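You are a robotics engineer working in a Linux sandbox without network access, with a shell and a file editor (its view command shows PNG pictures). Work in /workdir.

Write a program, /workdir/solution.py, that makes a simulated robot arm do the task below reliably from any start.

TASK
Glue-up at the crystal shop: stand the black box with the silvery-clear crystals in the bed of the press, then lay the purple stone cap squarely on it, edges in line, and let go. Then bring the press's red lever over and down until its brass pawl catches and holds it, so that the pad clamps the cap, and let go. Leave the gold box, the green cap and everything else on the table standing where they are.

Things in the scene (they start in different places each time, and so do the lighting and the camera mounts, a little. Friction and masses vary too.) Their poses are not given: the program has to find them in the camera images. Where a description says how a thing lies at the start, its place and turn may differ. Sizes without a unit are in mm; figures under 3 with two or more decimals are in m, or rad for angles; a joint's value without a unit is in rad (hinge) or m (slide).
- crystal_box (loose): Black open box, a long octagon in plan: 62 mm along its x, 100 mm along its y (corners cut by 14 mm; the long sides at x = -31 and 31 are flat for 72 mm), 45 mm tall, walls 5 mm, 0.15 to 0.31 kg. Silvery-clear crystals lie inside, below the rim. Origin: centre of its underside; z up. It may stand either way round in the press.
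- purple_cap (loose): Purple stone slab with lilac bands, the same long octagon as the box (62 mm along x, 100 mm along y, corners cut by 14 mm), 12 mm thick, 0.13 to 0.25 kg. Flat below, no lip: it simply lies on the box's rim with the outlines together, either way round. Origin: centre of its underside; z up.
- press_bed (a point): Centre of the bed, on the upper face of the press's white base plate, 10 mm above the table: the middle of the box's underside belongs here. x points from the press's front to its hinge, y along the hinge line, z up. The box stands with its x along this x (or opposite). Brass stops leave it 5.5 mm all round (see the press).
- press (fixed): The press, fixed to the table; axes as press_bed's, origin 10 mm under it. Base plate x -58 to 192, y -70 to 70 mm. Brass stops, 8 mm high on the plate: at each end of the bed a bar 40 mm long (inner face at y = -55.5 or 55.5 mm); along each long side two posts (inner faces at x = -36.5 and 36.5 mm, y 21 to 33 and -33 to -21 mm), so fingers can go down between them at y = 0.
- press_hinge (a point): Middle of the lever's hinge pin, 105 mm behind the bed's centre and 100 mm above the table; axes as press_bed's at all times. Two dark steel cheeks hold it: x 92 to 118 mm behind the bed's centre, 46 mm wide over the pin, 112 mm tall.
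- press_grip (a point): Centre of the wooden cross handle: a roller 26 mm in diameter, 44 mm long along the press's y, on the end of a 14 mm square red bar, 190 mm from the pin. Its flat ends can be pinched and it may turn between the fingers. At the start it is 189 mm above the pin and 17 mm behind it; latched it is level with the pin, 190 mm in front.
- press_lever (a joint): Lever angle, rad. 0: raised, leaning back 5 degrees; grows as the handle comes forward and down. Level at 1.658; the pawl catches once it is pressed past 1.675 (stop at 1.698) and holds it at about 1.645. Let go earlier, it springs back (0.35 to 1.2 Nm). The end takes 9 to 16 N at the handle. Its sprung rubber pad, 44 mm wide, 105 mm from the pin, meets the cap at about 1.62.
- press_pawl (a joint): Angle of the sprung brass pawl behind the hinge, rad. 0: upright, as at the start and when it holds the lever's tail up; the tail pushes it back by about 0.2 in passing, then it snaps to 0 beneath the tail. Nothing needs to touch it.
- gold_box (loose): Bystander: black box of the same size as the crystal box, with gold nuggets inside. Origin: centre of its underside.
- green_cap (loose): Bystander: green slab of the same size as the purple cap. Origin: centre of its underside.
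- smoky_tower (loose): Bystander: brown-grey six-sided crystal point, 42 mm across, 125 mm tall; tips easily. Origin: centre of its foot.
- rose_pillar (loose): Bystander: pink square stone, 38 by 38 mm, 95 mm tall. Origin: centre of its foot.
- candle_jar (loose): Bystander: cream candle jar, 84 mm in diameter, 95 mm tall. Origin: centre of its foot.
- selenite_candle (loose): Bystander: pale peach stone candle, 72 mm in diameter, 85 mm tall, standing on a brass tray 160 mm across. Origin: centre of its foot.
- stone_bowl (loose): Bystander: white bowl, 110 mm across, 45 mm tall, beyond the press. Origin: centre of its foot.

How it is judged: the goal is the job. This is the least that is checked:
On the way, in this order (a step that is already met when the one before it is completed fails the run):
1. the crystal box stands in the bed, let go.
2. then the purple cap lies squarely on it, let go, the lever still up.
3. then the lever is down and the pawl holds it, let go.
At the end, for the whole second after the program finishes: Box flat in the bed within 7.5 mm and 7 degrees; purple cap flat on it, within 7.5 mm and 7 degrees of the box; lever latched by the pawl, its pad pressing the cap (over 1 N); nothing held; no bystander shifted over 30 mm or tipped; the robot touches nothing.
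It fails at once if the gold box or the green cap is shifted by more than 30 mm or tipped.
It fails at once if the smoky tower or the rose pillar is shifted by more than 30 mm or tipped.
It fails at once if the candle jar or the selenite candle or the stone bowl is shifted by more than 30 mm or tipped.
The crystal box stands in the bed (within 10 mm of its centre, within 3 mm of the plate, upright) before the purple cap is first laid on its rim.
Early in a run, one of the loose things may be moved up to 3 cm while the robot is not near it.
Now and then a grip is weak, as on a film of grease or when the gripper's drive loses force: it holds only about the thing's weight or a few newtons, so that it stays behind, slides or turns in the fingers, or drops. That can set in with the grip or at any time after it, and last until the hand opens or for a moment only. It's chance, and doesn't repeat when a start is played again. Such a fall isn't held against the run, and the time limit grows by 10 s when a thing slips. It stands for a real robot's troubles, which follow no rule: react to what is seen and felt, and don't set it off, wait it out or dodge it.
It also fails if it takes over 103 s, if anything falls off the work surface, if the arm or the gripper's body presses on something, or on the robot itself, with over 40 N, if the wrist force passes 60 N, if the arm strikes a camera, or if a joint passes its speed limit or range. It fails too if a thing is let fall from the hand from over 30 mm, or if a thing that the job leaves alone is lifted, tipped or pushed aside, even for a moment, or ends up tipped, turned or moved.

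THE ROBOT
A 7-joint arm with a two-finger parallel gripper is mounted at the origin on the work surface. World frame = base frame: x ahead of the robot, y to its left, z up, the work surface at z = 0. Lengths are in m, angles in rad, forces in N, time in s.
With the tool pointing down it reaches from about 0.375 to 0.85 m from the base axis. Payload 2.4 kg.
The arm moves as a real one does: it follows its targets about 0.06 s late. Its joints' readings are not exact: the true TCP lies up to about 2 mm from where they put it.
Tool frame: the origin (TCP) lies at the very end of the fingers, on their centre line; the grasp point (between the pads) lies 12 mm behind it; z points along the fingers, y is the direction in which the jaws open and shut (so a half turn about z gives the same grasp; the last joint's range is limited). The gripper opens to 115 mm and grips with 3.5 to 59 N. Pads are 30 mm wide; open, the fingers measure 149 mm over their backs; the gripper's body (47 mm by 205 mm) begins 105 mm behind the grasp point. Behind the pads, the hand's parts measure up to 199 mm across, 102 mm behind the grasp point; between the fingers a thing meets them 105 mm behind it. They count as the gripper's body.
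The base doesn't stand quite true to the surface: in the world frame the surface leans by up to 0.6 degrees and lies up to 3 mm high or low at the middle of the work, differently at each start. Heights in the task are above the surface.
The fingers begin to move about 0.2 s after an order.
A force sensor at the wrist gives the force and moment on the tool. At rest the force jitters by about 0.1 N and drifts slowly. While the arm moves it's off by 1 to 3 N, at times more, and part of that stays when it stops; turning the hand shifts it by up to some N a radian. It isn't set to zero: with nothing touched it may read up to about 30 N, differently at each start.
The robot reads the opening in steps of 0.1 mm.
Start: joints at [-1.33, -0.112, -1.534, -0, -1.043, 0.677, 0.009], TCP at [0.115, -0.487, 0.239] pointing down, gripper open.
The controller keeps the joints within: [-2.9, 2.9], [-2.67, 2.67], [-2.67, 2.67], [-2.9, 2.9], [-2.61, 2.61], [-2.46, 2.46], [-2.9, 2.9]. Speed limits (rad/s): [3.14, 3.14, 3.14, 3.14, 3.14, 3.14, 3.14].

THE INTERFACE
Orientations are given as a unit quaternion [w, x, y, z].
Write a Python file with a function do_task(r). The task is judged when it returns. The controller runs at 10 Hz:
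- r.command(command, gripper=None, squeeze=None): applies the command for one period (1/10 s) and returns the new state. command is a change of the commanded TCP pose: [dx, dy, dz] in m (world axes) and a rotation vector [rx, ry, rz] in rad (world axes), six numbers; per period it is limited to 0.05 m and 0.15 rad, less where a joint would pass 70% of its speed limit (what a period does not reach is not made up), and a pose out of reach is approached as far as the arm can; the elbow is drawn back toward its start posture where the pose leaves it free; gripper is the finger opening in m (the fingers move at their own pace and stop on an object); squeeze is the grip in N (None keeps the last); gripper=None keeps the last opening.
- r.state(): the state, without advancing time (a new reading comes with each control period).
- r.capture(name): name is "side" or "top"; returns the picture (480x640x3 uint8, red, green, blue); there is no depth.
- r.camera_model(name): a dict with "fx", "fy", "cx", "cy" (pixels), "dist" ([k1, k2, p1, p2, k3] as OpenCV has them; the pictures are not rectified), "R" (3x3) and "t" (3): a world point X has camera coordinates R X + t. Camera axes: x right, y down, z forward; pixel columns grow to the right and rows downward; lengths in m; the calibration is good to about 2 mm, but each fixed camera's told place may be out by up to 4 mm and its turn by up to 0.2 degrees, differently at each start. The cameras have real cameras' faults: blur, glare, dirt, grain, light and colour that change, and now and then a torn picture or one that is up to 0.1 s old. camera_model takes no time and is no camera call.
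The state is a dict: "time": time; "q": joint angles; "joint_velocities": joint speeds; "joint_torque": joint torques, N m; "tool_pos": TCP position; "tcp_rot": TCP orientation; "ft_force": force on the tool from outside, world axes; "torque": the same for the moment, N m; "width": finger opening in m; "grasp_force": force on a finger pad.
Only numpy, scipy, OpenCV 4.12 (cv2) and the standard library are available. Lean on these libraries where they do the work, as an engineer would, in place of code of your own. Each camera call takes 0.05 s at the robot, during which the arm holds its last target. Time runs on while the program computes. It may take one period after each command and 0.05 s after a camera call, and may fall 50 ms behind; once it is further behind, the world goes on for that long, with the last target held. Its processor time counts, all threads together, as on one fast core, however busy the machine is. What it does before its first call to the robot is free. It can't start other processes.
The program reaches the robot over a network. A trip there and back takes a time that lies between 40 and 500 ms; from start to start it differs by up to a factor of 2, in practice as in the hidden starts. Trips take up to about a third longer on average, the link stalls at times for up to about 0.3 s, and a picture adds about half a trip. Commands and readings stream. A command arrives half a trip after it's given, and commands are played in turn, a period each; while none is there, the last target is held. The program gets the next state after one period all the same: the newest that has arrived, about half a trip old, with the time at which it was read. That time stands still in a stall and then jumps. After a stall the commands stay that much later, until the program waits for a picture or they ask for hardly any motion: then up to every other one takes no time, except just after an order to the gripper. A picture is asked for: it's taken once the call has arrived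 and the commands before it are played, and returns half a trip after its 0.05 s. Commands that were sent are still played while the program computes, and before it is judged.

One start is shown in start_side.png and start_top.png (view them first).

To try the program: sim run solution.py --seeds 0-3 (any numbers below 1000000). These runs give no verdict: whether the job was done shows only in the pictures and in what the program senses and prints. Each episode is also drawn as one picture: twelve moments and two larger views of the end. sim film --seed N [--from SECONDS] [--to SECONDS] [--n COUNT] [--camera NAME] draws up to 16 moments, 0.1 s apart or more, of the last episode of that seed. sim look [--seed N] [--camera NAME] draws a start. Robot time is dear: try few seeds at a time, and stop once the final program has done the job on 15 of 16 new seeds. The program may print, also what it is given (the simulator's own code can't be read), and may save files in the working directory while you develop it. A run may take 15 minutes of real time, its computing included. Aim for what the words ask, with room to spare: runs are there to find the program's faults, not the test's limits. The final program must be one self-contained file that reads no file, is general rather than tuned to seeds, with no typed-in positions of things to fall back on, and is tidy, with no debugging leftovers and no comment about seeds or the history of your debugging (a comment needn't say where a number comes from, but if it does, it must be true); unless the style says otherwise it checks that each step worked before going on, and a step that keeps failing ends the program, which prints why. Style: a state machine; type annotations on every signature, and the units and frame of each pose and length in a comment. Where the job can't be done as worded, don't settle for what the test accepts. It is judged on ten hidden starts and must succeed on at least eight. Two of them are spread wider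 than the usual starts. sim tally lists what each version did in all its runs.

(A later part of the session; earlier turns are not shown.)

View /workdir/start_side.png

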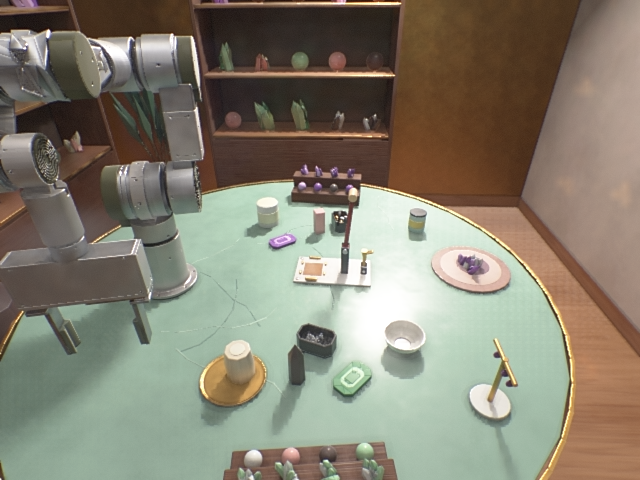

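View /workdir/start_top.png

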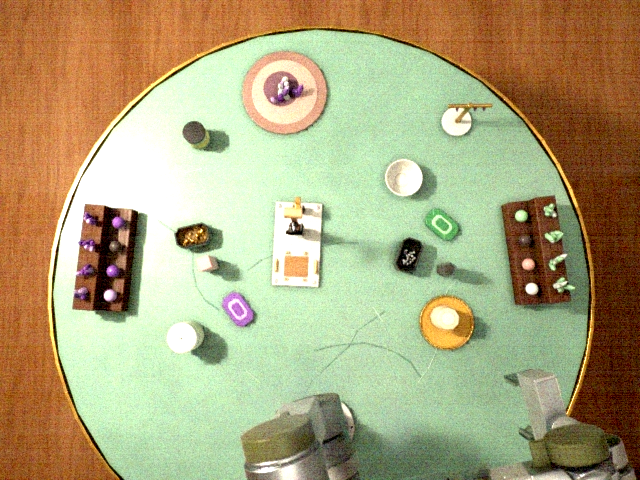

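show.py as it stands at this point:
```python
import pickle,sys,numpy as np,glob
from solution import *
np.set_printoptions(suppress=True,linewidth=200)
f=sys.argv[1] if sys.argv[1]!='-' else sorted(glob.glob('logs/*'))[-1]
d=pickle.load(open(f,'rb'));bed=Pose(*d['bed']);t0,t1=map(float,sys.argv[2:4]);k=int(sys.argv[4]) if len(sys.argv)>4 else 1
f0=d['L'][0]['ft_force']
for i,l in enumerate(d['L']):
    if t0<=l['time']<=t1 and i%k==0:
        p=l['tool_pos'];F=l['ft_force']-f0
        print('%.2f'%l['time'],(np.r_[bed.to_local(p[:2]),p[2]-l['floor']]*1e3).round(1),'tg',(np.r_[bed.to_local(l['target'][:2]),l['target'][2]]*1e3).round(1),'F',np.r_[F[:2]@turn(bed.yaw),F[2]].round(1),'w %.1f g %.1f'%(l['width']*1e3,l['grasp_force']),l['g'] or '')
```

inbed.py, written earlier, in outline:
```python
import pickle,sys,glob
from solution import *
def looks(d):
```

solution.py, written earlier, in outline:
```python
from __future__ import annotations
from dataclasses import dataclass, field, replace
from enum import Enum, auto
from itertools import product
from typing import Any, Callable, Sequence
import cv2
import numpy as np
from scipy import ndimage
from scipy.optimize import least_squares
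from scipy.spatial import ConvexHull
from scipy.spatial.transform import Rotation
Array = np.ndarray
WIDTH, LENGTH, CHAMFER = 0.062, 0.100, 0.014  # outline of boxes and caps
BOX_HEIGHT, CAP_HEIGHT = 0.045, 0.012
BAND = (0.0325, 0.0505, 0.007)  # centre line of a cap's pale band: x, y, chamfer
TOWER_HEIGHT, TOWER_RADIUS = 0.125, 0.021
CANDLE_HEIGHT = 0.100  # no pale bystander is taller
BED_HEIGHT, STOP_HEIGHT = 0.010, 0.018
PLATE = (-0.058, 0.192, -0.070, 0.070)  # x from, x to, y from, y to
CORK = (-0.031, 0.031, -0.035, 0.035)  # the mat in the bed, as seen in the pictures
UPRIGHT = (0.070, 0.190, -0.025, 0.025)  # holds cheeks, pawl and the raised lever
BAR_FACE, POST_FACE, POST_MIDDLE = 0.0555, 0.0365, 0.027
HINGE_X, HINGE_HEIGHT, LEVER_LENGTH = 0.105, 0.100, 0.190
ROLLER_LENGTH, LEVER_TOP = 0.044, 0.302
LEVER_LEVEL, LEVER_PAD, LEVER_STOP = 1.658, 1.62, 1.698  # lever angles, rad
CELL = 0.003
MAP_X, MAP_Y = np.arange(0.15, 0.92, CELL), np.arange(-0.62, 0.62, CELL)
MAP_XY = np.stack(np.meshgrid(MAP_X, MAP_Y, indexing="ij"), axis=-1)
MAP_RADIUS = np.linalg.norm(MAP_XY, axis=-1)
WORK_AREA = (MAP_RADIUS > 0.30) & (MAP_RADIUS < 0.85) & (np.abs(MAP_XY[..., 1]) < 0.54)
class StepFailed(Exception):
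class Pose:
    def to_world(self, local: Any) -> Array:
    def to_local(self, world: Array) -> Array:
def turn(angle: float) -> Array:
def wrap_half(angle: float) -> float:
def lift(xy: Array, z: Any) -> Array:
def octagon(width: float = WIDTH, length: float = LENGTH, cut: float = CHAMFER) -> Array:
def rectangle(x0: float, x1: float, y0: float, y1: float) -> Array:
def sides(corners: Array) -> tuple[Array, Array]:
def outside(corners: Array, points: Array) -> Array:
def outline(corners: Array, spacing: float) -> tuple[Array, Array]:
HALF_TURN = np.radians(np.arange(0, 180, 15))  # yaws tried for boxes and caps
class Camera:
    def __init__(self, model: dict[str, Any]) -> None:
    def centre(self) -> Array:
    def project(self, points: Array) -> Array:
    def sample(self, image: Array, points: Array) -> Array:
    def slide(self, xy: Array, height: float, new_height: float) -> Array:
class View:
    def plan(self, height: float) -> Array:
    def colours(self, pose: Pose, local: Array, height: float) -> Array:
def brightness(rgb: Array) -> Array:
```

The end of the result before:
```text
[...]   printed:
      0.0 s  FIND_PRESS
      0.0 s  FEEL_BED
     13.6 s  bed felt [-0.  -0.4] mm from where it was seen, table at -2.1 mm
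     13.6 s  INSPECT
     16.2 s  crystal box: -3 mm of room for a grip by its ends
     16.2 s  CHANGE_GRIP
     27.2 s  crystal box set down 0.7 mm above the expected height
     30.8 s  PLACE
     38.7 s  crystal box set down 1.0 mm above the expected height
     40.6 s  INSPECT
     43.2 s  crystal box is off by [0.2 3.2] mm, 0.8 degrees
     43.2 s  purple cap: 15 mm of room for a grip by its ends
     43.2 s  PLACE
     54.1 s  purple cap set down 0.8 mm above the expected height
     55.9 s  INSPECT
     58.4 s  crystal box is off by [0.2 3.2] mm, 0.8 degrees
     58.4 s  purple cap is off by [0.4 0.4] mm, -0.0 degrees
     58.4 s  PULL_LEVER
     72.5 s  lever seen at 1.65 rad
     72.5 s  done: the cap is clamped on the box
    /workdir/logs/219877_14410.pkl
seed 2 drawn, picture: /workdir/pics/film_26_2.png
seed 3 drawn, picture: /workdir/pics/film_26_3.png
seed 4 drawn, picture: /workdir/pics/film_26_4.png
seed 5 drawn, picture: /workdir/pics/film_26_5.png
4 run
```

```bash
cd /workdir; cat > peaks.py <<'E'
import pickle,sys,numpy as np
for f in sys.argv[1:]:
    d=pickle.load(open(f,'rb'));f0=d['L'][0]['ft_force'];out=[]
    for l in d['L']:
        F=np.linalg.norm(l['ft_force']-f0)
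        if F>15:
            if out and l['time']-out[-1][0]<1: out[-1]=(l['time'],max(F,out[-1][1]))
            else: out.append((l['time'],F))
    print(f,' '.join('%.1fs:%.0fN'%o for o in out))
E
python peaks.py logs/2198* logs/2199*; python inbed.py logs/2198* logs/2199*; python show.py logs/219877_14408.pkl 21.5 28.5; python show.py logs/219904_14406.pkl 38.5 55 2
```

View /workdir/pics/z.png

```text
logs/219877_14408.pkl 7.3s:33N 27.4s:23N 38.5s:23N 44.5s:22N 60.3s:34N
logs/219877_14410.pkl 8.3s:24N 27.4s:19N 38.9s:19N 48.7s:32N 54.3s:22N 71.0s:46N
logs/219889_14407.pkl 8.3s:21N 27.7s:21N 42.9s:17N 53.5s:25N 59.2s:19N 76.2s:55N
logs/219904_14406.pkl 8.1s:26N 27.9s:31N 38.3s:18N 49.4s:23N 70.2s:38N
logs/219877_14408.pkl 31.9 [-0.   1.6] -0.1
logs/219877_14408.pkl 48.8 [0.4 1.3] 0.1
logs/219877_14410.pkl 43.5 [0.2 3.2] 0.8
logs/219877_14410.pkl 58.7 [-0.2  2.8] 0.7
logs/219889_14407.pkl 32.2 [1.2 3.7] 5.0
logs/219889_14407.pkl 47.5 [0.4 2.5] 4.5
logs/219889_14407.pkl 63.6 [1.1 3.2] 4.0
logs/219904_14406.pkl 32.3 [ 1.6 -0.7] -2.2
logs/219904_14406.pkl 58.5 [ 0.2 -0.9] -2.9
21.52 [ 53.1 253.8  19.6] tg [ 53.2 254.   20. ] F [0.2 0.5 0.4] w 115.0 g 0.0 
21.62 [ 52.6 253.4  19. ] tg [ 53.2 254.   20. ] F [-0.5 -0.  -0.2] w 115.0 g 0.0 0.085
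21.72 [ 53.  253.8  19.5] tg [ 53.2 254.   20. ] F [-0.3  0.1  0.7] w 115.0 g 0.0 
21.82 [ 52.7 253.5  19.1] tg [ 53.2 254.   20. ] F [ 0.  -0.  -0.1] w 115.0 g 0.0 
21.92 [ 53.  253.7  19.4] tg [ 53.2 254.   20. ] F [0.3 0.  0.4] w 114.1 g 0.0 
22.02 [ 53.  253.7  19.2] tg [ 53.2 254.   20. ] F [ 0.3 -0.3  0.1] w 104.4 g 0.0 
22.12 [ 52.9 253.7  19.2] tg [ 53.2 254.   20. ] F [ 0.1 -0.  -0.8] w 100.0 g 21.9 
22.22 [ 52.8 253.6  19.2] tg [ 53.2 254.   20. ] F [ 0.4  0.4 -0.8] w 100.0 g 21.9 
22.32 [ 52.6 253.4  19.2] tg [ 53.2 254.   20. ] F [ 0.1  0.3 -0.1] w 100.0 g 22.0 
22.42 [ 52.6 253.4  19.2] tg [ 53.2 254.   22.6] F [ 0.1  0.4 -0. ] w 100.0 g 22.0 
22.52 [ 52.1 253.   19.2] tg [ 53.2 254.   36.5] F [ 0.   0.4 -1.6] w 100.0 g 22.0 
22.62 [ 49.  250.   24.9] tg [ 53.2 254.   50.4] F [-1.2 -1.3 -4.3] w 100.0 g 22.0 
22.72 [ 52.6 253.5  44.5] tg [ 53.2 254.   53. ] F [-0.2  1.1 -1.3] w 100.0 g 22.0 
22.82 [ 57.8 258.   57.6] tg [ 52.7 252.1  53. ] F [1.7 1.9 1.3] w 100.0 g 22.0 
22.92 [ 53.2 254.   54.8] tg [ 49.  238.4  53. ] F [-1.2 -0.8 -2.9] w 100.0 g 22.0 
23.02 [ 48.2 245.8  53.5] tg [ 42.2 214.6  53. ] F [-1.4  1.2 -1.7] w 100.0 g 22.0 
23.12 [ 42.4 224.6  53.6] tg [ 34.8 190.2  53. ] F [-0.1 -0.2 -2.2] w 100.0 g 22.0 
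23.22 [ 34.9 199.3  54.9] tg [ 27.5 165.7  53. ] F [ 0.7  0.4 -2.2] w 100.0 g 22.0 
23.32 [ 28.2 175.   55.7] tg [ 20.6 141.2  53. ] F [-0.1  0.1 -2. ] w 100.0 g 22.0 
23.42 [ 21.3 150.5  55.9] tg [ 14.5 116.4  53. ] F [ 0.2  0.8 -1.6] w 100.0 g 22.0 
23.52 [ 15.3 125.8  56.2] tg [ 9.4 91.4 53. ] F [-0.7  0.4 -1.9] w 100.0 g 22.0 
23.62 [ 10.2 100.9  56.4] tg [ 5.7 66.2 53. ] F [ 0.6  0.5 -0.9] w 100.0 g 22.0 
23.72 [ 6.3 75.8 56.6] tg [ 3.2 40.8 53. ] F [ 0.1  0.3 -1.5] w 100.0 g 22.0 
23.82 [ 3.8 50.5 56.8] tg [ 1.4 16.1 53. ] F [ 0.2  0.1 -1.3] w 100.0 g 22.0 
23.92 [ 2.1 25.5 56.9] tg [ 0.2  1.9 53. ] F [-0.5 -0.9 -2.2] w 100.0 g 22.0 
24.02 [ 0.3  7.5 57. ] tg [ 0.  0. 53.] F [-0.5 -0.1 -2.1] w 100.0 g 22.0 
24.12 [ 0.8  1.5 56.5] tg [ 0.   0.  51.5] F [ 0.5  0.1 -2.1] w 100.0 g 22.0 
24.22 [ 0.3  1.  55.3] tg [ 0.  0. 50.] F [-0.  -0.7 -1.7] w 100.0 g 22.0 
24.32 [-0.2  1.1 53.2] tg [ 0.  0. 50.] F [-0.1 -0.1 -2.1] w 100.0 g 22.0 
24.42 [-1.2  0.3 51. ] tg [ 0.  0. 50.] F [-0.8 -0.1 -2.6] w 100.0 g 22.0 
24.52 [-0.3  0.2 50.7] tg [ 0.  0. 50.] F [-0.   0.1 -2.2] w 100.0 g 22.0 
24.62 [-0.1  0.  50.4] tg [ 0.  0. 50.] F [ 0.   0.1 -2.2] w 100.0 g 22.0 
24.72 [-0.  -0.1 50.1] tg [ 0.   0.  48.2] F [-0.1 -0.1 -2.2] w 100.0 g 22.0 
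24.82 [ 0.3 -0.1 49.2] tg [ 0.   0.  46.4] F [-0.   0.5 -1.9] w 100.0 g 22.0 
24.92 [-0.9 -0.6 46.7] tg [ 0.   0.  45.6] F [-0.3  0.2 -2.6] w 100.0 g 22.0 
25.02 [-0.9 -0.6 45.3] tg [ 0.   0.  44.7] F [-0.3  0.3 -2.5] w 100.0 g 22.0 
25.12 [-0.2 -0.3 44.8] tg [ 0.   0.  42.9] F [ 0.1  0.4 -2.1] w 100.0 g 22.0 
25.22 [ 0.1 -0.2 43.5] tg [ 0.   0.  41.1] F [ 0.   0.4 -2.3] w 100.0 g 22.0 
25.32 [-0.4 -0.4 41.4] tg [ 0.   0.  40.3] F [-0.4  0.  -2.9] w 100.0 g 22.0 
25.42 [-0.7 -0.5 40. ] tg [ 0.  0. 39.] F [-0.5  0.1 -2.4] w 100.0 g 22.0 
25.52 [ 0.1 -0.2 39.4] tg [ 0.   0.  37.2] F [-0.1  0.1 -1.7] w 100.0 g 22.0 
25.62 [ 0.  -0.2 37.8] tg [ 0.   0.  35.5] F [-0.3  0.3 -2.1] w 100.0 g 22.0 
25.72 [-0.4 -0.4 35.7] tg [ 0.   0.  34.9] F [-0.3 -0.1 -2.2] w 100.0 g 22.0 
25.82 [-0.6 -0.5 34.6] tg [ 0.   0.  33.3] F [-0.2  0.3 -2.4] w 100.0 g 22.0 
25.92 [ 0.2 -0.1 33.9] tg [ 0.   0.  31.5] F [ 0.8  0.2 -2.2] w 100.0 g 22.0 
26.02 [-0.1 -0.3 31.9] tg [ 0.   0.  30.1] F [-0.1  0.3 -1.9] w 100.0 g 22.0 
26.12 [-0.5 -0.5 30.1] tg [ 0.   0.  29.4] F [-0.1 -0.4 -2.3] w 100.0 g 22.0 
26.22 [-0.3 -0.4 29.3] tg [ 0.   0.  27.6] F [-0.3  0.1 -2.2] w 100.0 g 22.0 
26.31 [ 0.2 -0.2 28.4] tg [ 0.   0.  25.8] F [-0.2 -0.1 -2.4] w 100.0 g 22.0 
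26.42 [ 0.3 -0.2 27. ] tg [ 0.   0.  24.8] F [-1.2 -0.6  4.4] w 100.0 g 22.0 
26.52 [ 0.8 -0.1 25.8] tg [ 0.   0.  23.9] F [-0.3 -0.7  3.9] w 100.0 g 22.0 
26.62 [ 0.8 -0.  24.7] tg [ 0.   0.  22.5] F [-0.1 -1.   4.3] w 100.0 g 22.0 
26.72 [ 0.7 -0.  23.4] tg [ 0.   0.  21.3] F [-0.  -0.6  4.3] w 100.0 g 22.0 
26.82 [ 0.5 -0.  21.7] tg [ 0.   0.  20.2] F [-0.1  0.   4.7] w 100.0 g 22.0 
26.92 [ 0.3 -0.  20.6] tg [ 0.   0.  18.9] F [-0.2  0.4  4.3] w 100.0 g 22.0 
27.02 [ 0.2 -0.  19.3] tg [ 0.   0.  17.2] F [-0.2  0.7  3.9] w 100.0 g 22.0 
27.12 [ 0.4 -0.1 18.4] tg [ 0.   0.  16.1] F [-1.4 -1.3 13.9] w 100.0 g 27.9 
27.22 [ 1.   0.3 18.3] tg [ 0.   0.  14.8] F [-2.  -1.  17.8] w 100.0 g 29.5 
27.32 [ 2.1  0.9 18.2] tg [ 0.   0.  18.4] F [-2.6 -1.1 23.1] w 100.0 g 32.0 
27.42 [ 2.4  1.  18.2] tg [ 0.   0.  22.4] F [-2.3 -0.9 21.9] w 100.0 g 32.1 
27.51 [ 2.3  1.  18.2] tg [ 0.   0.  26.4] F [0.4 1.  8.8] w 100.0 g 26.8 
27.62 [-2.8 -1.4 18.8] tg [ 0.   0.  29.4] F [-0.5 -0.6 -3.3] w 100.0 g 22.0 
27.72 [-4.8 -2.3 22.4] tg [ 0.   0.  30.4] F [-1.1  0.4 -2.3] w 100.0 g 22.0 
27.82 [-0.4 -0.4 27.5] tg [ 0.   0.  31.4] F [ 0.6  0.1 -1.9] w 100.0 g 22.0 
27.92 [-1.  -0.6 29.4] tg [ 0.   0.  28.5] F [-0.6  0.1 -2.5] w 100.0 g 22.0 
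28.02 [-0.6 -0.5 29.6] tg [ 0.   0.  21.7] F [ 1.   0.8 -2.5] w 100.0 g 22.0 
28.12 [ 0.8  0.1 28.1] tg [ 0.   0.  18.9] F [-0.7  0.1 -0.7] w 100.0 g 22.0 
28.22 [ 1.4  0.3 22.5] tg [ 0.   0.  18.9] F [ 0.2 -0.4 -2.4] w 100.0 g 22.0 
28.32 [-1.2 -0.8 19.6] tg [ 0.   0.  18.9] F [-1.  -0.4 -2.9] w 100.0 g 22.0 
28.36 [-0.6 -0.5 19.8] tg [ 0.   0.  18.9] F [-0.4 -0.1 -1.9] w 100.0 g 22.0 
38.64 [ 144.3 -385.7    2.4] tg [ 147.3 -387.3   12.2] F [-0.8  0.3 -0.2] w 80.0 g 0.0 
38.84 [ 147.9 -387.7   11.1] tg [ 147.3 -387.3   10.6] F [ 0.2 -0.2  1.1] w 80.0 g 0.0 
39.04 [ 148.3 -388.     8.9] tg [ 147.3 -387.3    2.7] F [ 0.2 -0.3  1.1] w 80.0 g 0.0 
39.25 [ 147.7 -387.6    4.7] tg [ 147.3 -387.3    2.7] F [0.2 0.2 0.4] w 80.0 g 0.0 
39.43 [ 147.4 -387.5    3.4] tg [ 147.3 -387.3    2.7] F [ 0.  -0.1  0.3] w 80.0 g 0.0 
39.64 [ 147.2 -387.4    2.7] tg [ 147.3 -387.3    2.7] F [-0.2  0.4  0.5] w 80.0 g 0.0 
39.85 [ 147.2 -387.4    2.6] tg [ 147.3 -387.3    2.7] F [-0.3  0.1  0.4] w 72.3 g 0.0 
40.05 [ 147.2 -387.4    2.5] tg [ 147.3 -387.3    2.7] F [-0.2  0.2  0.8] w 61.8 g 22.0 
40.24 [ 147.3 -387.4    2.5] tg [ 147.3 -387.3    5.2] F [-0.5  0.1  0.9] w 61.8 g 22.0 
40.44 [ 140.1 -383.7   13.9] tg [ 147.3 -387.3   31.9] F [-2.4  1.5 -4.1] w 61.8 g 22.0 
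40.64 [ 150.5 -389.1   37.4] tg [ 146.4 -384.7   34.5] F [-0.2 -0.5 -1.2] w 61.8 g 15.8 
40.84 [ 142.  -373.8   35.6] tg [ 140.1 -367.4   34.5] F [ 0.6  1.7 -0.8] w 61.8 g 22.0 
41.04 [ 135.9 -357.1   36.5] tg [ 133.3 -350.5   34.5] F [-0.7  0.3 -2.3] w 61.8 g 22.0 
41.24 [ 129.  -340.6   36.7] tg [ 126.1 -334.    34.5] F [ 0.5  0.1 -1.2] w 61.8 g 22.0 
41.44 [ 121.7 -324.4   37. ] tg [ 118.6 -317.8   34.5] F [-1.3 -1.2 -2.2] w 61.8 g 22.0 
41.65 [ 114.2 -308.9   37.5] tg [ 113.4 -307.4   34.5] F [-0.9  1.7 -2.3] w 61.8 g 22.0 
41.84 [ 114.4 -308.8   34.6] tg [ 113.4 -307.4   23. ] F [-1.2 -0.1 -0.5] w 61.8 g 22.0 
42.05 [ 110.2 -306.4   10.9] tg [ 113.4 -307.4   11.5] F [-0.9  0.3 -4. ] w 61.8 g 22.0 
42.24 [ 113.6 -307.8   11.1] tg [ 113.4 -307.4   11.5] F [ 1.2 -0.2 -1.8] w 61.8 g 22.0 
42.44 [ 113.4 -307.8   11.1] tg [ 113.4 -307.4   11.5] F [ 0.6  0.2 -1.4] w 61.8 g 22.0 
42.64 [ 113.3 -307.7   10.9] tg [ 113.4 -307.4   11.5] F [ 0.5  0.2 -1.5] w 61.8 g 22.0 
42.85 [ 113.1 -307.6   10.8] tg [ 113.4 -307.4   11.5] F [ 0.5 -0.1 -2.2] w 61.8 g 22.0 
43.04 [ 112.8 -307.5   10.5] tg [ 113.4 -307.4    9.7] F [-0.3 -0.1 -2.4] w 61.8 g 22.0 
43.24 [ 114.1 -308.1    8.4] tg [ 113.4 -307.4    6.1] F [ 0.1 -0.1 -1.8] w 61.8 g 22.0 
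43.44 [ 114.7 -308.3    6.8] tg [ 113.4 -307.4    4.1] F [-0.3 -0.  -1.5] w 61.8 g 22.0 
43.64 [ 115.4 -308.7    4.9] tg [ 113.4 -307.4    2.3] F [-1.3 -0.5  8.9] w 61.8 g 22.0 
43.84 [ 115.4 -308.7    4.9] tg [ 113.4 -307.4    9.1] F [-0.9 -0.1  7.3] w 61.8 g 22.0 
44.05 [ 109.5 -306.1    8.2] tg [ 113.4 -307.4   16.1] F [-1.   0.5 -2.8] w 61.8 g 22.0 
44.24 [ 113.9 -308.    15.6] tg [ 113.4 -307.4   14.4] F [ 0.3 -0.  -1. ] w 61.8 g 22.0 
44.44 [ 115.4 -308.6   12. ] tg [ 113.4 -307.4    5.6] F [ 1.3 -0.6 -1.8] w 61.8 g 22.0 
44.64 [ 112.9 -307.5    6.8] tg [ 113.4 -307.4    5.6] F [ 0.1  0.1 -2.5] w 61.8 g 22.0 
44.84 [ 113.5 -307.5    6.2] tg [ 113.4 -307.4    5.6] F [ 0.   0.1 -2.2] w 61.8 g 22.0 
45.04 [ 113.  -307.3    5.5] tg [ 113.4 -307.4    5.6] F [-0.2  0.1 -2.1] w 61.8 g 22.0 
45.25 [ 114.  -307.7    6. ] tg [ 113.4 -307.4    5.6] F [ 0.6 -0.1  0.4] w 69.4 g 0.0 
45.44 [ 113.9 -307.7    5.9] tg [ 113.4 -307.4    5.6] F [0.3 0.3 0.1] w 79.7 g 0.0 
45.64 [ 113.7 -307.6    5.8] tg [ 113.4 -307.4    7.9] F [-0.1  0.1  0.1] w 80.0 g 0.0 
45.84 [ 108.3 -305.3   15.4] tg [ 113.4 -307.4   29.6] F [-1.2  0.4 -0.5] w 80.0 g 0.0 
46.04 [ 115.4 -308.3   33. ] tg [ 113.4 -307.4   32. ] F [0.5 0.2 1.5] w 80.0 g 0.0 
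46.25 [ 114.3 -307.8   32.9] tg [ 113.4 -307.4   32. ] F [-0.   0.4  1.1] w 80.0 g 0.0 
46.44 [ 114.5 -307.9   33. ] tg [ 113.4 -307.4   32. ] F [ 0.3 -0.   0.9] w 80.0 g 0.0 
46.64 [ 114.2 -307.8   32.8] tg [ 113.4 -307.4   32. ] F [-0.4 -0.2  0.7] w 80.0 g 0.0 
46.85 [ 114.  -307.7   32.7] tg [ 113.4 -307.4   32. ] F [ 0.3 -0.1  1.2] w 80.0 g 0.0 
47.04 [ 114.  -307.4   32.6] tg [ 113.4 -307.4   32. ] F [ 0.4 -0.1  0.6] w 80.0 g 0.0 
47.24 [ 114.  -307.2   32.5] tg [ 113.4 -307.4   32. ] F [-0.3 -0.   0.7] w 80.0 g 0.0 0.115
47.44 [ 113.9 -307.1   32.4] tg [ 113.4 -307.4   29.1] F [-0.1  0.3  0.2] w 80.0 g 0.0 
47.64 [ 114.7 -307.3   23.7] tg [ 113.4 -307.4   19. ] F [ 0.4 -0.6 -0.4] w 98.5 g 0.0 
47.85 [ 113.6 -307.5   19.6] tg [ 113.4 -307.4   19. ] F [ 0.5 -0.2  0.9] w 114.6 g 0.0 
48.04 [ 113.6 -307.6   19.3] tg [ 113.4 -307.4   19. ] F [-0.2 -0.2  0.1] w 115.0 g 0.0 
48.25 [ 114.1 -308.    17.3] tg [ 113.4 -307.4   15.4] F [ 0.1 -0.2  0.5] w 115.0 g 0.0 
48.44 [ 113.2 -307.6   13.8] tg [ 113.4 -307.4   12.8] F [-0.1  0.5  0.3] w 115.0 g 0.0 
48.65 [ 113.1 -307.5    9.9] tg [ 113.4 -307.4    9.3] F [-0.4  0.2  0.1] w 115.0 g 0.0 
48.84 [ 113.2 -307.6    6.9] tg [ 113.4 -307.4    6. ] F [0.1 0.2 0.4] w 115.0 g 0.0 
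49.04 [ 113.1 -307.6    3.2] tg [ 113.4 -307.4    2.4] F [ 0.1  0.3 -0.1] w 115.0 g 0.0 
49.24 [ 114.1 -307.9    0.8] tg [ 113.4 -307.4   -1.2] F [-2.5  0.3 23.2] w 115.0 g 13.2 
49.44 [ 114.3 -308.1    0.8] tg [ 113.4 -307.4    0.8] F [-3.7  1.9 20.7] w 115.0 g 10.3 
49.64 [ 114.  -308.     0.9] tg [ 113.4 -307.4    8.8] F [ 1.2 -0.6  0.4] w 115.0 g 0.0 
49.84 [ 111.9 -307.1    8.2] tg [ 113.4 -307.4   12.8] F [ 0.1 -0.   0.4] w 115.0 g 0.0 
50.04 [ 112.1 -307.2    9.5] tg [ 113.4 -307.4    4.8] F [-1.3  0.4 -0.2] w 115.0 g 0.0 
50.24 [ 113.9 -307.9    4.8] tg [ 113.4 -307.4    2.3] F [-0.4  0.1  0.2] w 115.0 g 0.0 
50.44 [ 113.9 -307.9    3.6] tg [ 113.4 -307.4    2.3] F [-0.  -0.   0.4] w 115.0 g 0.0 
50.64 [ 113.2 -307.6    2.4] tg [ 113.4 -307.4    2.3] F [0.2 0.1 0.2] w 115.0 g 0.0 0.085
50.84 [ 113.2 -307.6    2.2] tg [ 113.4 -307.4    2.3] F [0.1 0.2 0.2] w 115.0 g 0.0 
51.04 [ 113.2 -307.7    2.1] tg [ 113.4 -307.4    2.3] F [0.2 0.6 0. ] w 99.8 g 22.0 
51.24 [ 113.2 -307.7    2.1] tg [ 113.4 -307.4    2.3] F [0.2 0.5 0.3] w 99.8 g 22.0 
51.44 [ 112.6 -307.4    2.4] tg [ 113.4 -307.4   16.5] F [ 3.2 -0.8 -4.2] w 99.8 g 22.0 
51.64 [ 112.2 -307.3   41.5] tg [ 113.4 -307.4   57.2] F [-0.3  0.  -2.7] w 99.8 g 22.0 
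51.84 [ 116.  -308.9   74.7] tg [ 113.4 -307.4   71.5] F [-0.3  0.4  0.1] w 99.8 g 22.0 
52.04 [ 110.3 -304.3   71.5] tg [ 102.2 -294.    71.5] F [ 3.8 -3.5 -1.9] w 99.8 g 22.0 
52.24 [  77.1 -265.9   72.5] tg [  67.  -252.5   71.5] F [-0.3  0.2 -0.8] w 99.8 g 22.0 
52.44 [  45.6 -221.3   74.2] tg [  37.4 -206.    71.5] F [-2.1  0.4 -2.2] w 99.8 g 22.0 
52.64 [  23.5 -171.1   74.7] tg [  18.4 -154.2   71.5] F [-0.4  0.7 -2.1] w 99.8 g 22.0 
52.84 [  11.5 -117.2   74.9] tg [  8.6 -99.9  71.5] F [ 0.1  0.  -1.6] w 99.8 g 22.0 
53.04 [  6.1 -62.2  75. ] tg [  4.2 -44.9  71.5] F [ 0.5  0.7 -1.7] w 99.8 g 22.0 
53.24 [  2.7 -10.3  75. ] tg [ 1.7 -2.8 71.5] F [-0.6  4.8 -2.1] w 99.8 g 22.0 
53.44 [ 1.8 -1.2 74.7] tg [ 1.6 -0.7 69. ] F [ 0.1 -1.8 -1.5] w 99.8 g 22.0 
53.64 [ 0.3 -0.2 67.2] tg [ 1.6 -0.7 66.5] F [-0.2  1.2 -2.6] w 99.8 g 22.0 
53.84 [ 1.3 -0.8 66.9] tg [ 1.6 -0.7 66.5] F [-0.  -0.2 -2.3] w 99.8 g 22.0 
54.04 [ 1.7 -1.1 64.2] tg [ 1.6 -0.7 62.9] F [-0.8 -0.4  1.1] w 99.8 g 22.0 
54.24 [ 2.6 -1.  63.2] tg [ 1.6 -0.7 60.1] F [-2.1 -0.8  9.5] w 99.8 g 22.0 
54.44 [ 2.5 -1.1 62. ] tg [ 1.6 -0.7 67.8] F [-0.3  0.3  3.9] w 99.8 g 22.0 
54.64 [-0.7 -1.1 68.8] tg [ 1.6 -0.7 74.8] F [-0.3  0.5 -2. ] w 99.8 g 22.0 
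54.84 [ 1.7 -0.9 74.6] tg [ 1.6 -0.7 73.1] F [ 0.  -0.2 -1.7] w 99.8 g 22.0
```

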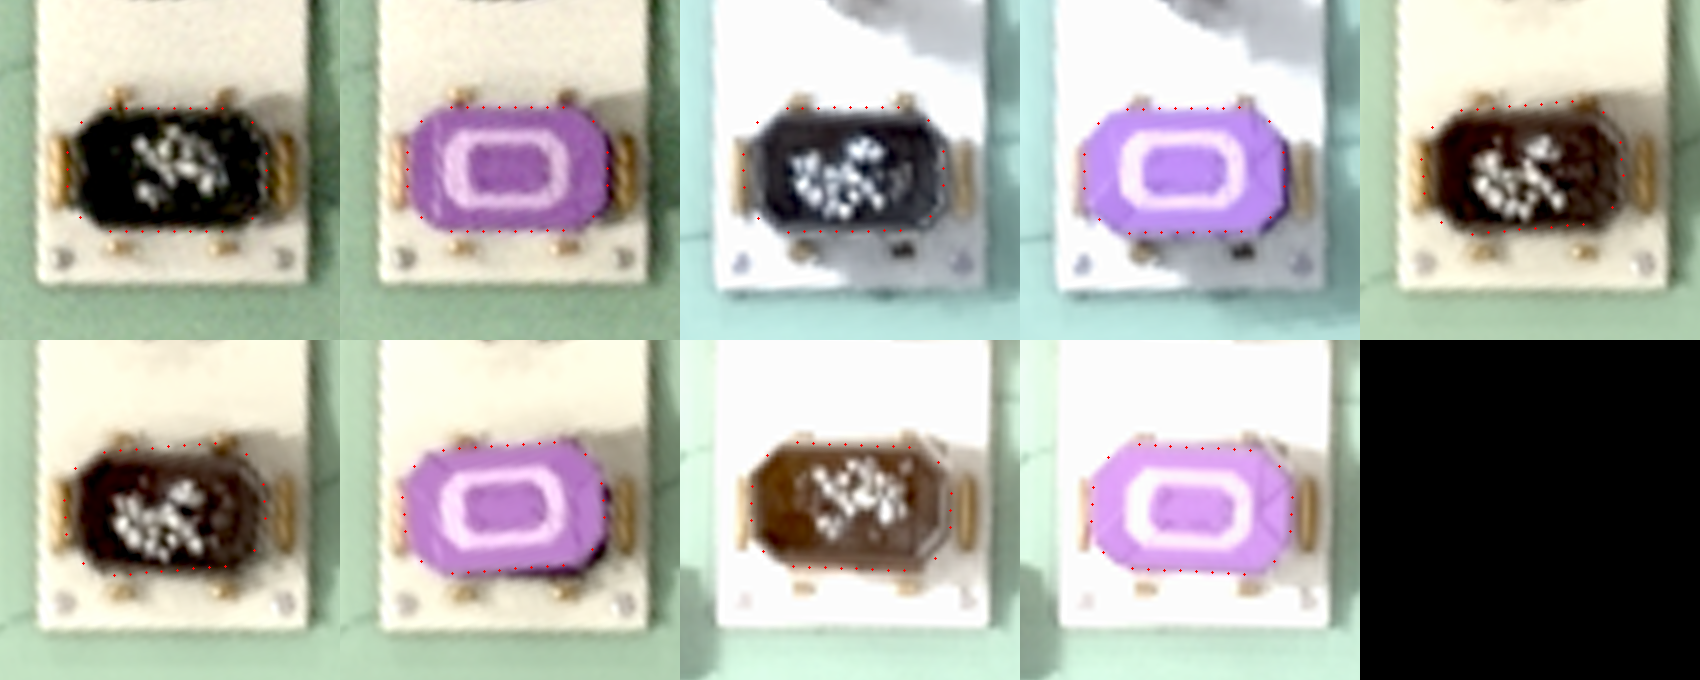

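```bash
cd /workdir; python show.py logs/219889_14407.pkl 72.8 77;python show.py logs/219877_14408.pkl 58 61; sim film --seed 3 --from 50.5 --to 55.5 --n 8 --camera side
cat > t2.py <<'E'
from inbed import *
import solution as S
data=[]
for f in sorted(glob.glob('logs/*'))[1:]:
    d=pickle.load(open(f,'rb'));bed=Pose(*d['bed'],BED_HEIGHT)
    for t,top,side in looks(d)[2:]:
        cap=find_cap(top,bed,bed)
        if not(cap and cap.base>.04): data.append((top,side,bed))
def fit(top,pose,feat,spread,wf):
    points, normals = outline(octagon(), 0.003)
    facing = ((pose.to_local(top.camera.centre[:2]) - points) * normals).sum(axis=1)
    e=Edge(points, normals, np.where(facing > 0, 0.0, BOX_HEIGHT), feat.astype(np.float32),1 / (1 + (np.maximum(facing, 0) / wf) ** 2))
    return refine(top.camera,[e],pose,np.array([spread]))
def band(top,bed,ch,a,b):
    ring=outline(octagon(),.003)[0]
    lo=np.median(top.colours(bed,ring*.85,.045)[:,ch]);hi=np.percentile(top.colours(bed,ring*1.3,.0)[:,ch],80)
    return np.clip(top.image[...,ch],lo+a*(hi-lo),lo+b*(hi-lo))
for name,fn in dict(lin=lambda t,b:t.image.mean(-1),red=lambda t,b:t.image[...,0],sqred=lambda t,b:np.sqrt(t.image[...,0]+4),b1=lambda t,b:band(t,b,0,.15,.5),b2=lambda t,b:band(t,b,0,.25,.6),b3=lambda t,b:band(t,b,0,.0,.6),g1=lambda t,b:band(t,b,1,.15,.5)).items():
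  for wf in (.06,.3):
    r=[]
    for top,side,bed in data:
        p=fit(top,Pose(bed.xy+.001,bed.yaw+.02,bed.base),fn(top,bed),.002,wf); r.append([*bed.to_local(p.xy)*1e3,np.degrees(wrap_half(p.yaw-bed.yaw))])
    r=np.array(r);print(name,wf,' | '.join('%.1f %.1f %.1f'%tuple(x) for x in r),' rms',np.sqrt((r**2).mean(0)).round(2))
E
python t2.py
```

```text
72.80 [-73.4   0.2 146.5] tg [-80.5   1.9 132.5] F [-0.3 -1.7  7.8] w 44.0 g 32.0 
72.90 [-75.8   0.1 139. ] tg [-82.3   1.9 125.8] F [ 0.2 -1.8  7.6] w 44.0 g 32.0 
73.00 [-77.8   0.1 132.1] tg [-83.7   1.8 119.7] F [ 0.  -2.2  7.9] w 44.0 g 32.0 
73.10 [-79.3   0.1 125.8] tg [-84.7   1.8 114.3] F [-0.7 -1.4  7.5] w 44.0 g 32.0 
73.20 [-80.4   0.  120.7] tg [-85.4   1.7 109.6] F [-1.1 -1.8  7.4] w 44.0 g 32.0 
73.31 [-81.2   0.  116.1] tg [-86.    1.7 105.8] F [-1.1 -1.8  7.4] w 44.0 g 32.0 
73.41 [-81.7   0.  112.7] tg [-86.4   1.7 102.8] F [-1.1 -1.8  7.3] w 44.0 g 32.0 
73.50 [-82.1  -0.  110.3] tg [-86.7   1.6 100.6] F [-1.2 -2.   7.1] w 44.0 g 32.0 
73.61 [-82.3  -0.  108.2] tg [-86.9   1.6  99.3] F [-1.3 -1.9  7.2] w 44.0 g 32.0 
73.71 [-82.5  -0.  106.8] tg [-87.    1.5  98.9] F [-1.7 -1.9  7.4] w 44.0 g 32.0 
73.81 [-82.6  -0.  106.2] tg [-87.    1.5  97.1] F [-1.7 -2.   8. ] w 44.0 g 32.0 
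73.91 [-82.7  -0.  105. ] tg [-87.    1.5  95.3] F [-2.3 -1.9  8.1] w 44.0 g 31.9 
74.00 [-82.9  -0.  103. ] tg [-87.1   1.5  93.5] F [-2.7 -2.1  7.6] w 44.0 g 31.9 
74.11 [-83.1  -0.1 101.1] tg [-87.1   1.5  91.7] F [-2.2 -1.9  8. ] w 44.0 g 31.9 
74.21 [-83.3  -0.1  99.2] tg [-87.1   1.5  89.9] F [-3.  -1.8  8.2] w 44.0 g 31.9 
74.31 [-83.4  -0.1  97.4] tg [-87.2   1.5  88.1] F [-3.1 -1.5  7.9] w 44.0 g 31.9 
74.40 [-83.5  -0.1  95.7] tg [-87.2   1.5  86.3] F [-3.2 -1.7  7.6] w 44.0 g 31.9 
74.50 [-83.6  -0.1  93.9] tg [-87.2   1.5  84.5] F [-2.8 -1.8  7.5] w 44.0 g 31.9 
74.61 [-83.7  -0.1  91.9] tg [-87.3   1.5  82.7] F [-2.9 -1.3  7.4] w 44.0 g 31.9 
74.70 [-83.8  -0.1  90.3] tg [-87.3   1.5  80.9] F [-3.2 -1.6  8.6] w 44.0 g 31.9 
74.80 [-83.8  -0.1  88.6] tg [-87.3   1.5  79.1] F [-3.5 -2.4  9.1] w 44.0 g 31.9 
74.80 [-83.8  -0.1  88.6] tg [-87.4   1.5  77.3] F [-3.5 -2.4  9.1] w 44.0 g 31.9 
74.80 [-83.8  -0.1  88.6] tg [-87.4   1.5  75.5] F [-3.5 -2.4  9.1] w 44.0 g 31.9 
75.11 [-83.8  -0.1  84.4] tg [-87.4   1.5  73.7] F [-3.3 -2.4  8.7] w 44.0 g 31.9 
75.20 [-83.8  -0.1  84. ] tg [-87.5   1.5  71.9] F [-4.1 -2.8  9.6] w 44.0 g 31.9 
75.31 [-83.8  -0.1  82. ] tg [-87.5   1.5  70.1] F [-3.4 -2.7 11.6] w 44.0 g 31.9 
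75.41 [-83.8  -0.1  80.5] tg [-87.6   1.5  68.3] F [-4.3 -2.9 12.3] w 44.0 g 31.9 
75.51 [-83.7  -0.1  78.8] tg [-87.6   1.5  66.5] F [-4.2 -2.4 13.2] w 44.0 g 31.9 
75.61 [-83.7  -0.2  77.1] tg [-87.6   1.5  64.7] F [-4.2 -2.9 13.9] w 44.0 g 31.9 
75.70 [-83.6  -0.2  75.6] tg [-87.7   1.5  62.9] F [-4.1 -3.6 15.4] w 44.0 g 31.9 
75.81 [-83.6  -0.2  75.5] tg [-87.7   1.5  61.1] F [-7.  -3.7 28.8] w 44.0 g 31.9 
75.91 [-83.6  -0.2  75.4] tg [-87.7   1.5  59.3] F [-8.8 -3.7 36.2] w 44.0 g 31.9 
76.00 [-83.6  -0.2  75.3] tg [-87.4   1.5  75.5] F [-10.5  -3.9  45.3] w 44.0 g 31.9 
76.11 [-83.6  -0.2  75.1] tg [-87.4   1.5  78.5] F [-11.8  -4.4  53.7] w 44.0 g 32.0 
76.20 [-83.6  -0.2  75.5] tg [-87.4   1.5  81.5] F [-4.2 -1.9 17.4] w 44.0 g 32.0 0.074
76.31 [-83.8  -0.2  80.7] tg [-87.4   1.5  81.5] F [-0.4  0.4  7. ] w 44.0 g 32.0 
76.39 [-83.8  -0.2  81. ] tg [-87.4   1.5  81.5] F [2.  1.6 4.2] w 44.0 g 32.0 
76.50 [-83.8  -0.2  83.2] tg [-87.4   1.5  81.5] F [2.7 0.3 4.1] w 44.0 g 32.0 
76.60 [-83.8  -0.2  83.4] tg [-87.4   1.5  81.5] F [ 3.3 -3.3  5. ] w 44.1 g 11.3 
76.71 [-88.1   0.2  82.4] tg [-87.4   1.5  81.5] F [-0.8 -0.3 -1.1] w 53.5 g 0.0 
76.80 [-87.4   0.9  82.8] tg [-87.4   1.5  81.5] F [0.2 0.3 0. ] w 64.5 g 0.0 
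76.90 [-87.8   1.   82.3] tg [-87.4   1.5  81.5] F [ 0.1 -0.2 -0.3] w 72.7 g 0.0 
58.08 [-81.   -0.8 107.9] tg [-83.8  -3.  103.7] F [5.4 2.9 5.6] w 44.0 g 32.0 
58.17 [-81.4  -0.8 104.9] tg [-84.   -2.9 100.6] F [5.1 2.2 5.4] w 44.0 g 32.0 
58.27 [-81.7  -0.8 102.3] tg [-84.1  -2.8  98.4] F [4.5 1.7 5.9] w 44.0 g 32.0 
58.38 [-81.8  -0.8 100.6] tg [-84.1  -2.8  97.1] F [4.8 2.2 6.1] w 44.0 g 32.0 
58.48 [-81.9  -0.8  99.7] tg [-84.   -2.7  96.7] F [4.5 2.1 6.2] w 44.0 g 32.0 
58.58 [-82.   -0.8  98.9] tg [-84.   -2.7  94.9] F [4.1 2.2 6.8] w 44.0 g 32.0 
58.67 [-82.1  -0.8  96.8] tg [-84.1  -2.7  93.1] F [4.1 2.9 6.5] w 44.0 g 32.0 
58.77 [-82.2  -0.8  95. ] tg [-84.1  -2.7  91.3] F [3.4 2.5 6.4] w 44.0 g 32.0 
58.88 [-82.3  -0.8  93.2] tg [-84.1  -2.7  89.5] F [3.9 2.8 6.3] w 44.0 g 32.0 
58.98 [-82.4  -0.8  91.4] tg [-84.2  -2.7  87.7] F [3.8 2.6 6. ] w 44.0 g 32.0 
59.08 [-82.5  -0.8  89.6] tg [-84.2  -2.7  85.9] F [3.7 2.5 6.4] w 44.0 g 32.0 
59.17 [-82.5  -0.7  88. ] tg [-84.2  -2.7  84.1] F [3.3 2.6 7.1] w 44.0 g 32.0 
59.27 [-82.5  -0.7  86.2] tg [-84.3  -2.7  82.3] F [3.3 2.3 7.9] w 44.0 g 32.0 
59.38 [-82.6  -0.7  84.5] tg [-84.3  -2.7  80.5] F [3.4 2.  7.9] w 44.0 g 32.0 
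59.48 [-82.5  -0.7  82.7] tg [-84.3  -2.7  78.7] F [3.5 2.4 8. ] w 44.0 g 32.0 
59.58 [-82.5  -0.7  81. ] tg [-84.4  -2.7  76.9] F [ 3.7  2.1 10.1] w 44.0 g 32.0 
59.67 [-82.5  -0.7  79.6] tg [-84.4  -2.7  75.1] F [ 3.5  1.8 11.1] w 44.0 g 32.0 
59.77 [-82.4  -0.7  77.9] tg [-84.4  -2.7  73.3] F [ 3.4  1.9 11.7] w 44.0 g 32.0 
59.88 [-82.4  -0.7  76.2] tg [-84.5  -2.7  71.5] F [ 3.   1.8 12.7] w 44.0 g 32.0 
59.98 [-82.3  -0.7  74.6] tg [-84.5  -2.7  69.7] F [ 3.3  1.6 13.1] w 44.0 g 32.0 
60.08 [-82.3  -0.6  73.8] tg [-84.5  -2.7  67.9] F [ 1.6  0.9 26. ] w 44.0 g 32.0 
60.17 [-82.3  -0.6  73.7] tg [-84.6  -2.7  66.1] F [-0.3  0.1 34. ] w 44.0 g 32.0 
60.27 [-82.3  -0.6  73.8] tg [-84.4  -2.7  73.8] F [ 0.2 -0.  26.9] w 44.0 g 32.0 
60.38 [-82.3  -0.7  74.8] tg [-84.4  -2.7  76.8] F [ 3.9  2.1 11.1] w 44.0 g 32.0 
60.48 [-82.4  -0.7  76.8] tg [-84.4  -2.7  79.8] F [6.  3.6 7.8] w 44.0 g 32.0 0.074
60.58 [-82.5  -0.7  78.3] tg [-84.4  -2.7  79.8] F [6.  3.7 7.4] w 44.0 g 32.0 
60.67 [-82.5  -0.7  78.2] tg [-84.4  -2.7  79.8] F [5.6 3.3 8.4] w 44.1 g 10.0 
60.77 [-90.7  -4.5  76.1] tg [-84.4  -2.7  79.8] F [-2.2 -1.1 -1.2] w 52.4 g 0.0 
60.88 [-88.6  -3.5  77.7] tg [-84.4  -2.7  79.8] F [0.9 1.  0.5] w 64.4 g 0.0 
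60.98 [-89.   -3.6  77.7] tg [-84.4  -2.7  79.8] F [-0.7  0.6 -0.5] w 72.7 g 0.0 
picture: /workdir/pics/part_0_3.png
lin 0.06 2.4 -3.2 -2.6 | 2.0 -2.0 1.0 | 0.2 0.3 0.3 | -0.4 1.5 0.0 | 0.6 4.8 4.1 | 0.2 4.6 3.4 | 2.3 -0.6 0.1  rms [1.48 2.94 2.25]
lin 0.3 2.8 -2.9 -1.4 | 2.4 -1.6 2.1 | 0.2 0.2 0.4 | 0.3 2.1 0.8 | 0.3 4.2 2.2 | -0.8 3.6 -2.3 | 2.1 -0.3 -0.5  rms [1.63 2.55 1.58]
red 0.06 2.5 -3.0 -1.9 | 0.7 -3.0 -1.9 | 0.2 0.0 0.3 | -0.7 1.0 -0.5 | 0.6 4.1 4.1 | 0.5 3.5 3.7 | 2.2 -0.2 -0.1  rms [1.36 2.61 2.33]
red 0.3 3.0 -2.8 -0.8 | 1.5 -2.3 0.1 | 0.2 -0.1 0.3 | 0.2 1.8 0.6 | 0.4 3.7 2.4 | -0.9 1.5 -1.9 | 2.1 -0.1 -0.8  rms [1.54 2.12 1.27]
sqred 0.06 1.1 -3.7 -2.3 | 2.7 -0.2 0.9 | 0.1 1.5 -0.2 | 0.1 2.7 0.6 | 0.8 4.6 4.0 | 0.1 2.8 4.0 | 1.8 -0.4 -1.6  rms [1.33 2.72 2.43]
sqred 0.3 3.0 -2.6 0.9 | 4.1 0.7 3.3 | 0.1 1.5 -0.2 | 0.6 2.6 0.8 | 0.5 4.4 1.9 | -0.4 2.6 0.9 | 1.8 -0.2 -2.1  rms [2.06 2.48 1.74]
b1 0.06 2.8 -2.8 2.5 | 1.3 -2.1 4.2 | 0.2 -1.9 0.1 | -1.7 -0.7 -1.0 | 0.1 0.4 3.7 | -0.9 0.5 -0.7 | 2.0 -0.4 -0.8  rms [1.57 1.55 2.38]
b1 0.3 2.6 -2.8 3.2 | 1.2 -2.0 5.3 | 0.2 -2.0 0.1 | -0.9 -0.5 -0.5 | 0.4 0.4 2.9 | -0.9 0.2 -2.2 | 2.1 -0.3 -1.2  rms [1.42 1.51 2.78]
b2 0.06 2.8 -3.0 0.9 | 1.1 -2.3 2.9 | 0.3 -1.3 0.1 | -1.9 -0.0 -1.4 | 0.2 1.0 3.6 | -0.7 0.6 -0.2 | 2.2 -0.4 -1.3  rms [1.61 1.57 1.91]
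b2 0.3 2.6 -3.1 1.1 | 0.8 -1.7 4.9 | 0.3 -1.4 0.1 | -1.1 -0.0 -1.1 | 0.3 0.9 2.4 | -0.9 0.1 -2.7 | 2.2 -0.3 -1.8  rms [1.45 1.49 2.45]
b3 0.06 2.6 -3.0 1.3 | 0.8 -2.5 2.8 | 0.2 -1.8 0.1 | -1.6 -0.4 -1.1 | 0.4 1.3 4.3 | -0.4 1.3 1.1 | 1.9 -0.4 -1.5  rms [1.41 1.76 2.16]
b3 0.3 2.7 -3.0 2.2 | 1.1 -2.0 5.0 | 0.2 -1.8 0.1 | -0.6 0.2 -0.1 | 0.4 1.2 2.7 | -0.7 0.6 -1.8 | 1.9 -0.3 -2.0  rms [1.36 1.6  2.5 ]
g1 0.06 3.0 -2.7 2.2 | 1.6 -2.0 4.2 | 0.2 -1.6 0.2 | -1.6 -0.4 -1.2 | 0.3 0.9 3.7 | -0.6 0.9 -0.2 | 2.1 -0.3 -1.0  rms [1.66 1.5  2.36]
g1 0.3 2.8 -2.8 2.9 | 1.4 -1.9 5.4 | 0.2 -1.6 0.2 | -0.7 -0.1 -0.6 | 0.5 0.9 2.7 | -0.7 0.5 -2.3 | 2.1 -0.1 -1.4  rms [1.47 1.46 2.74]
```

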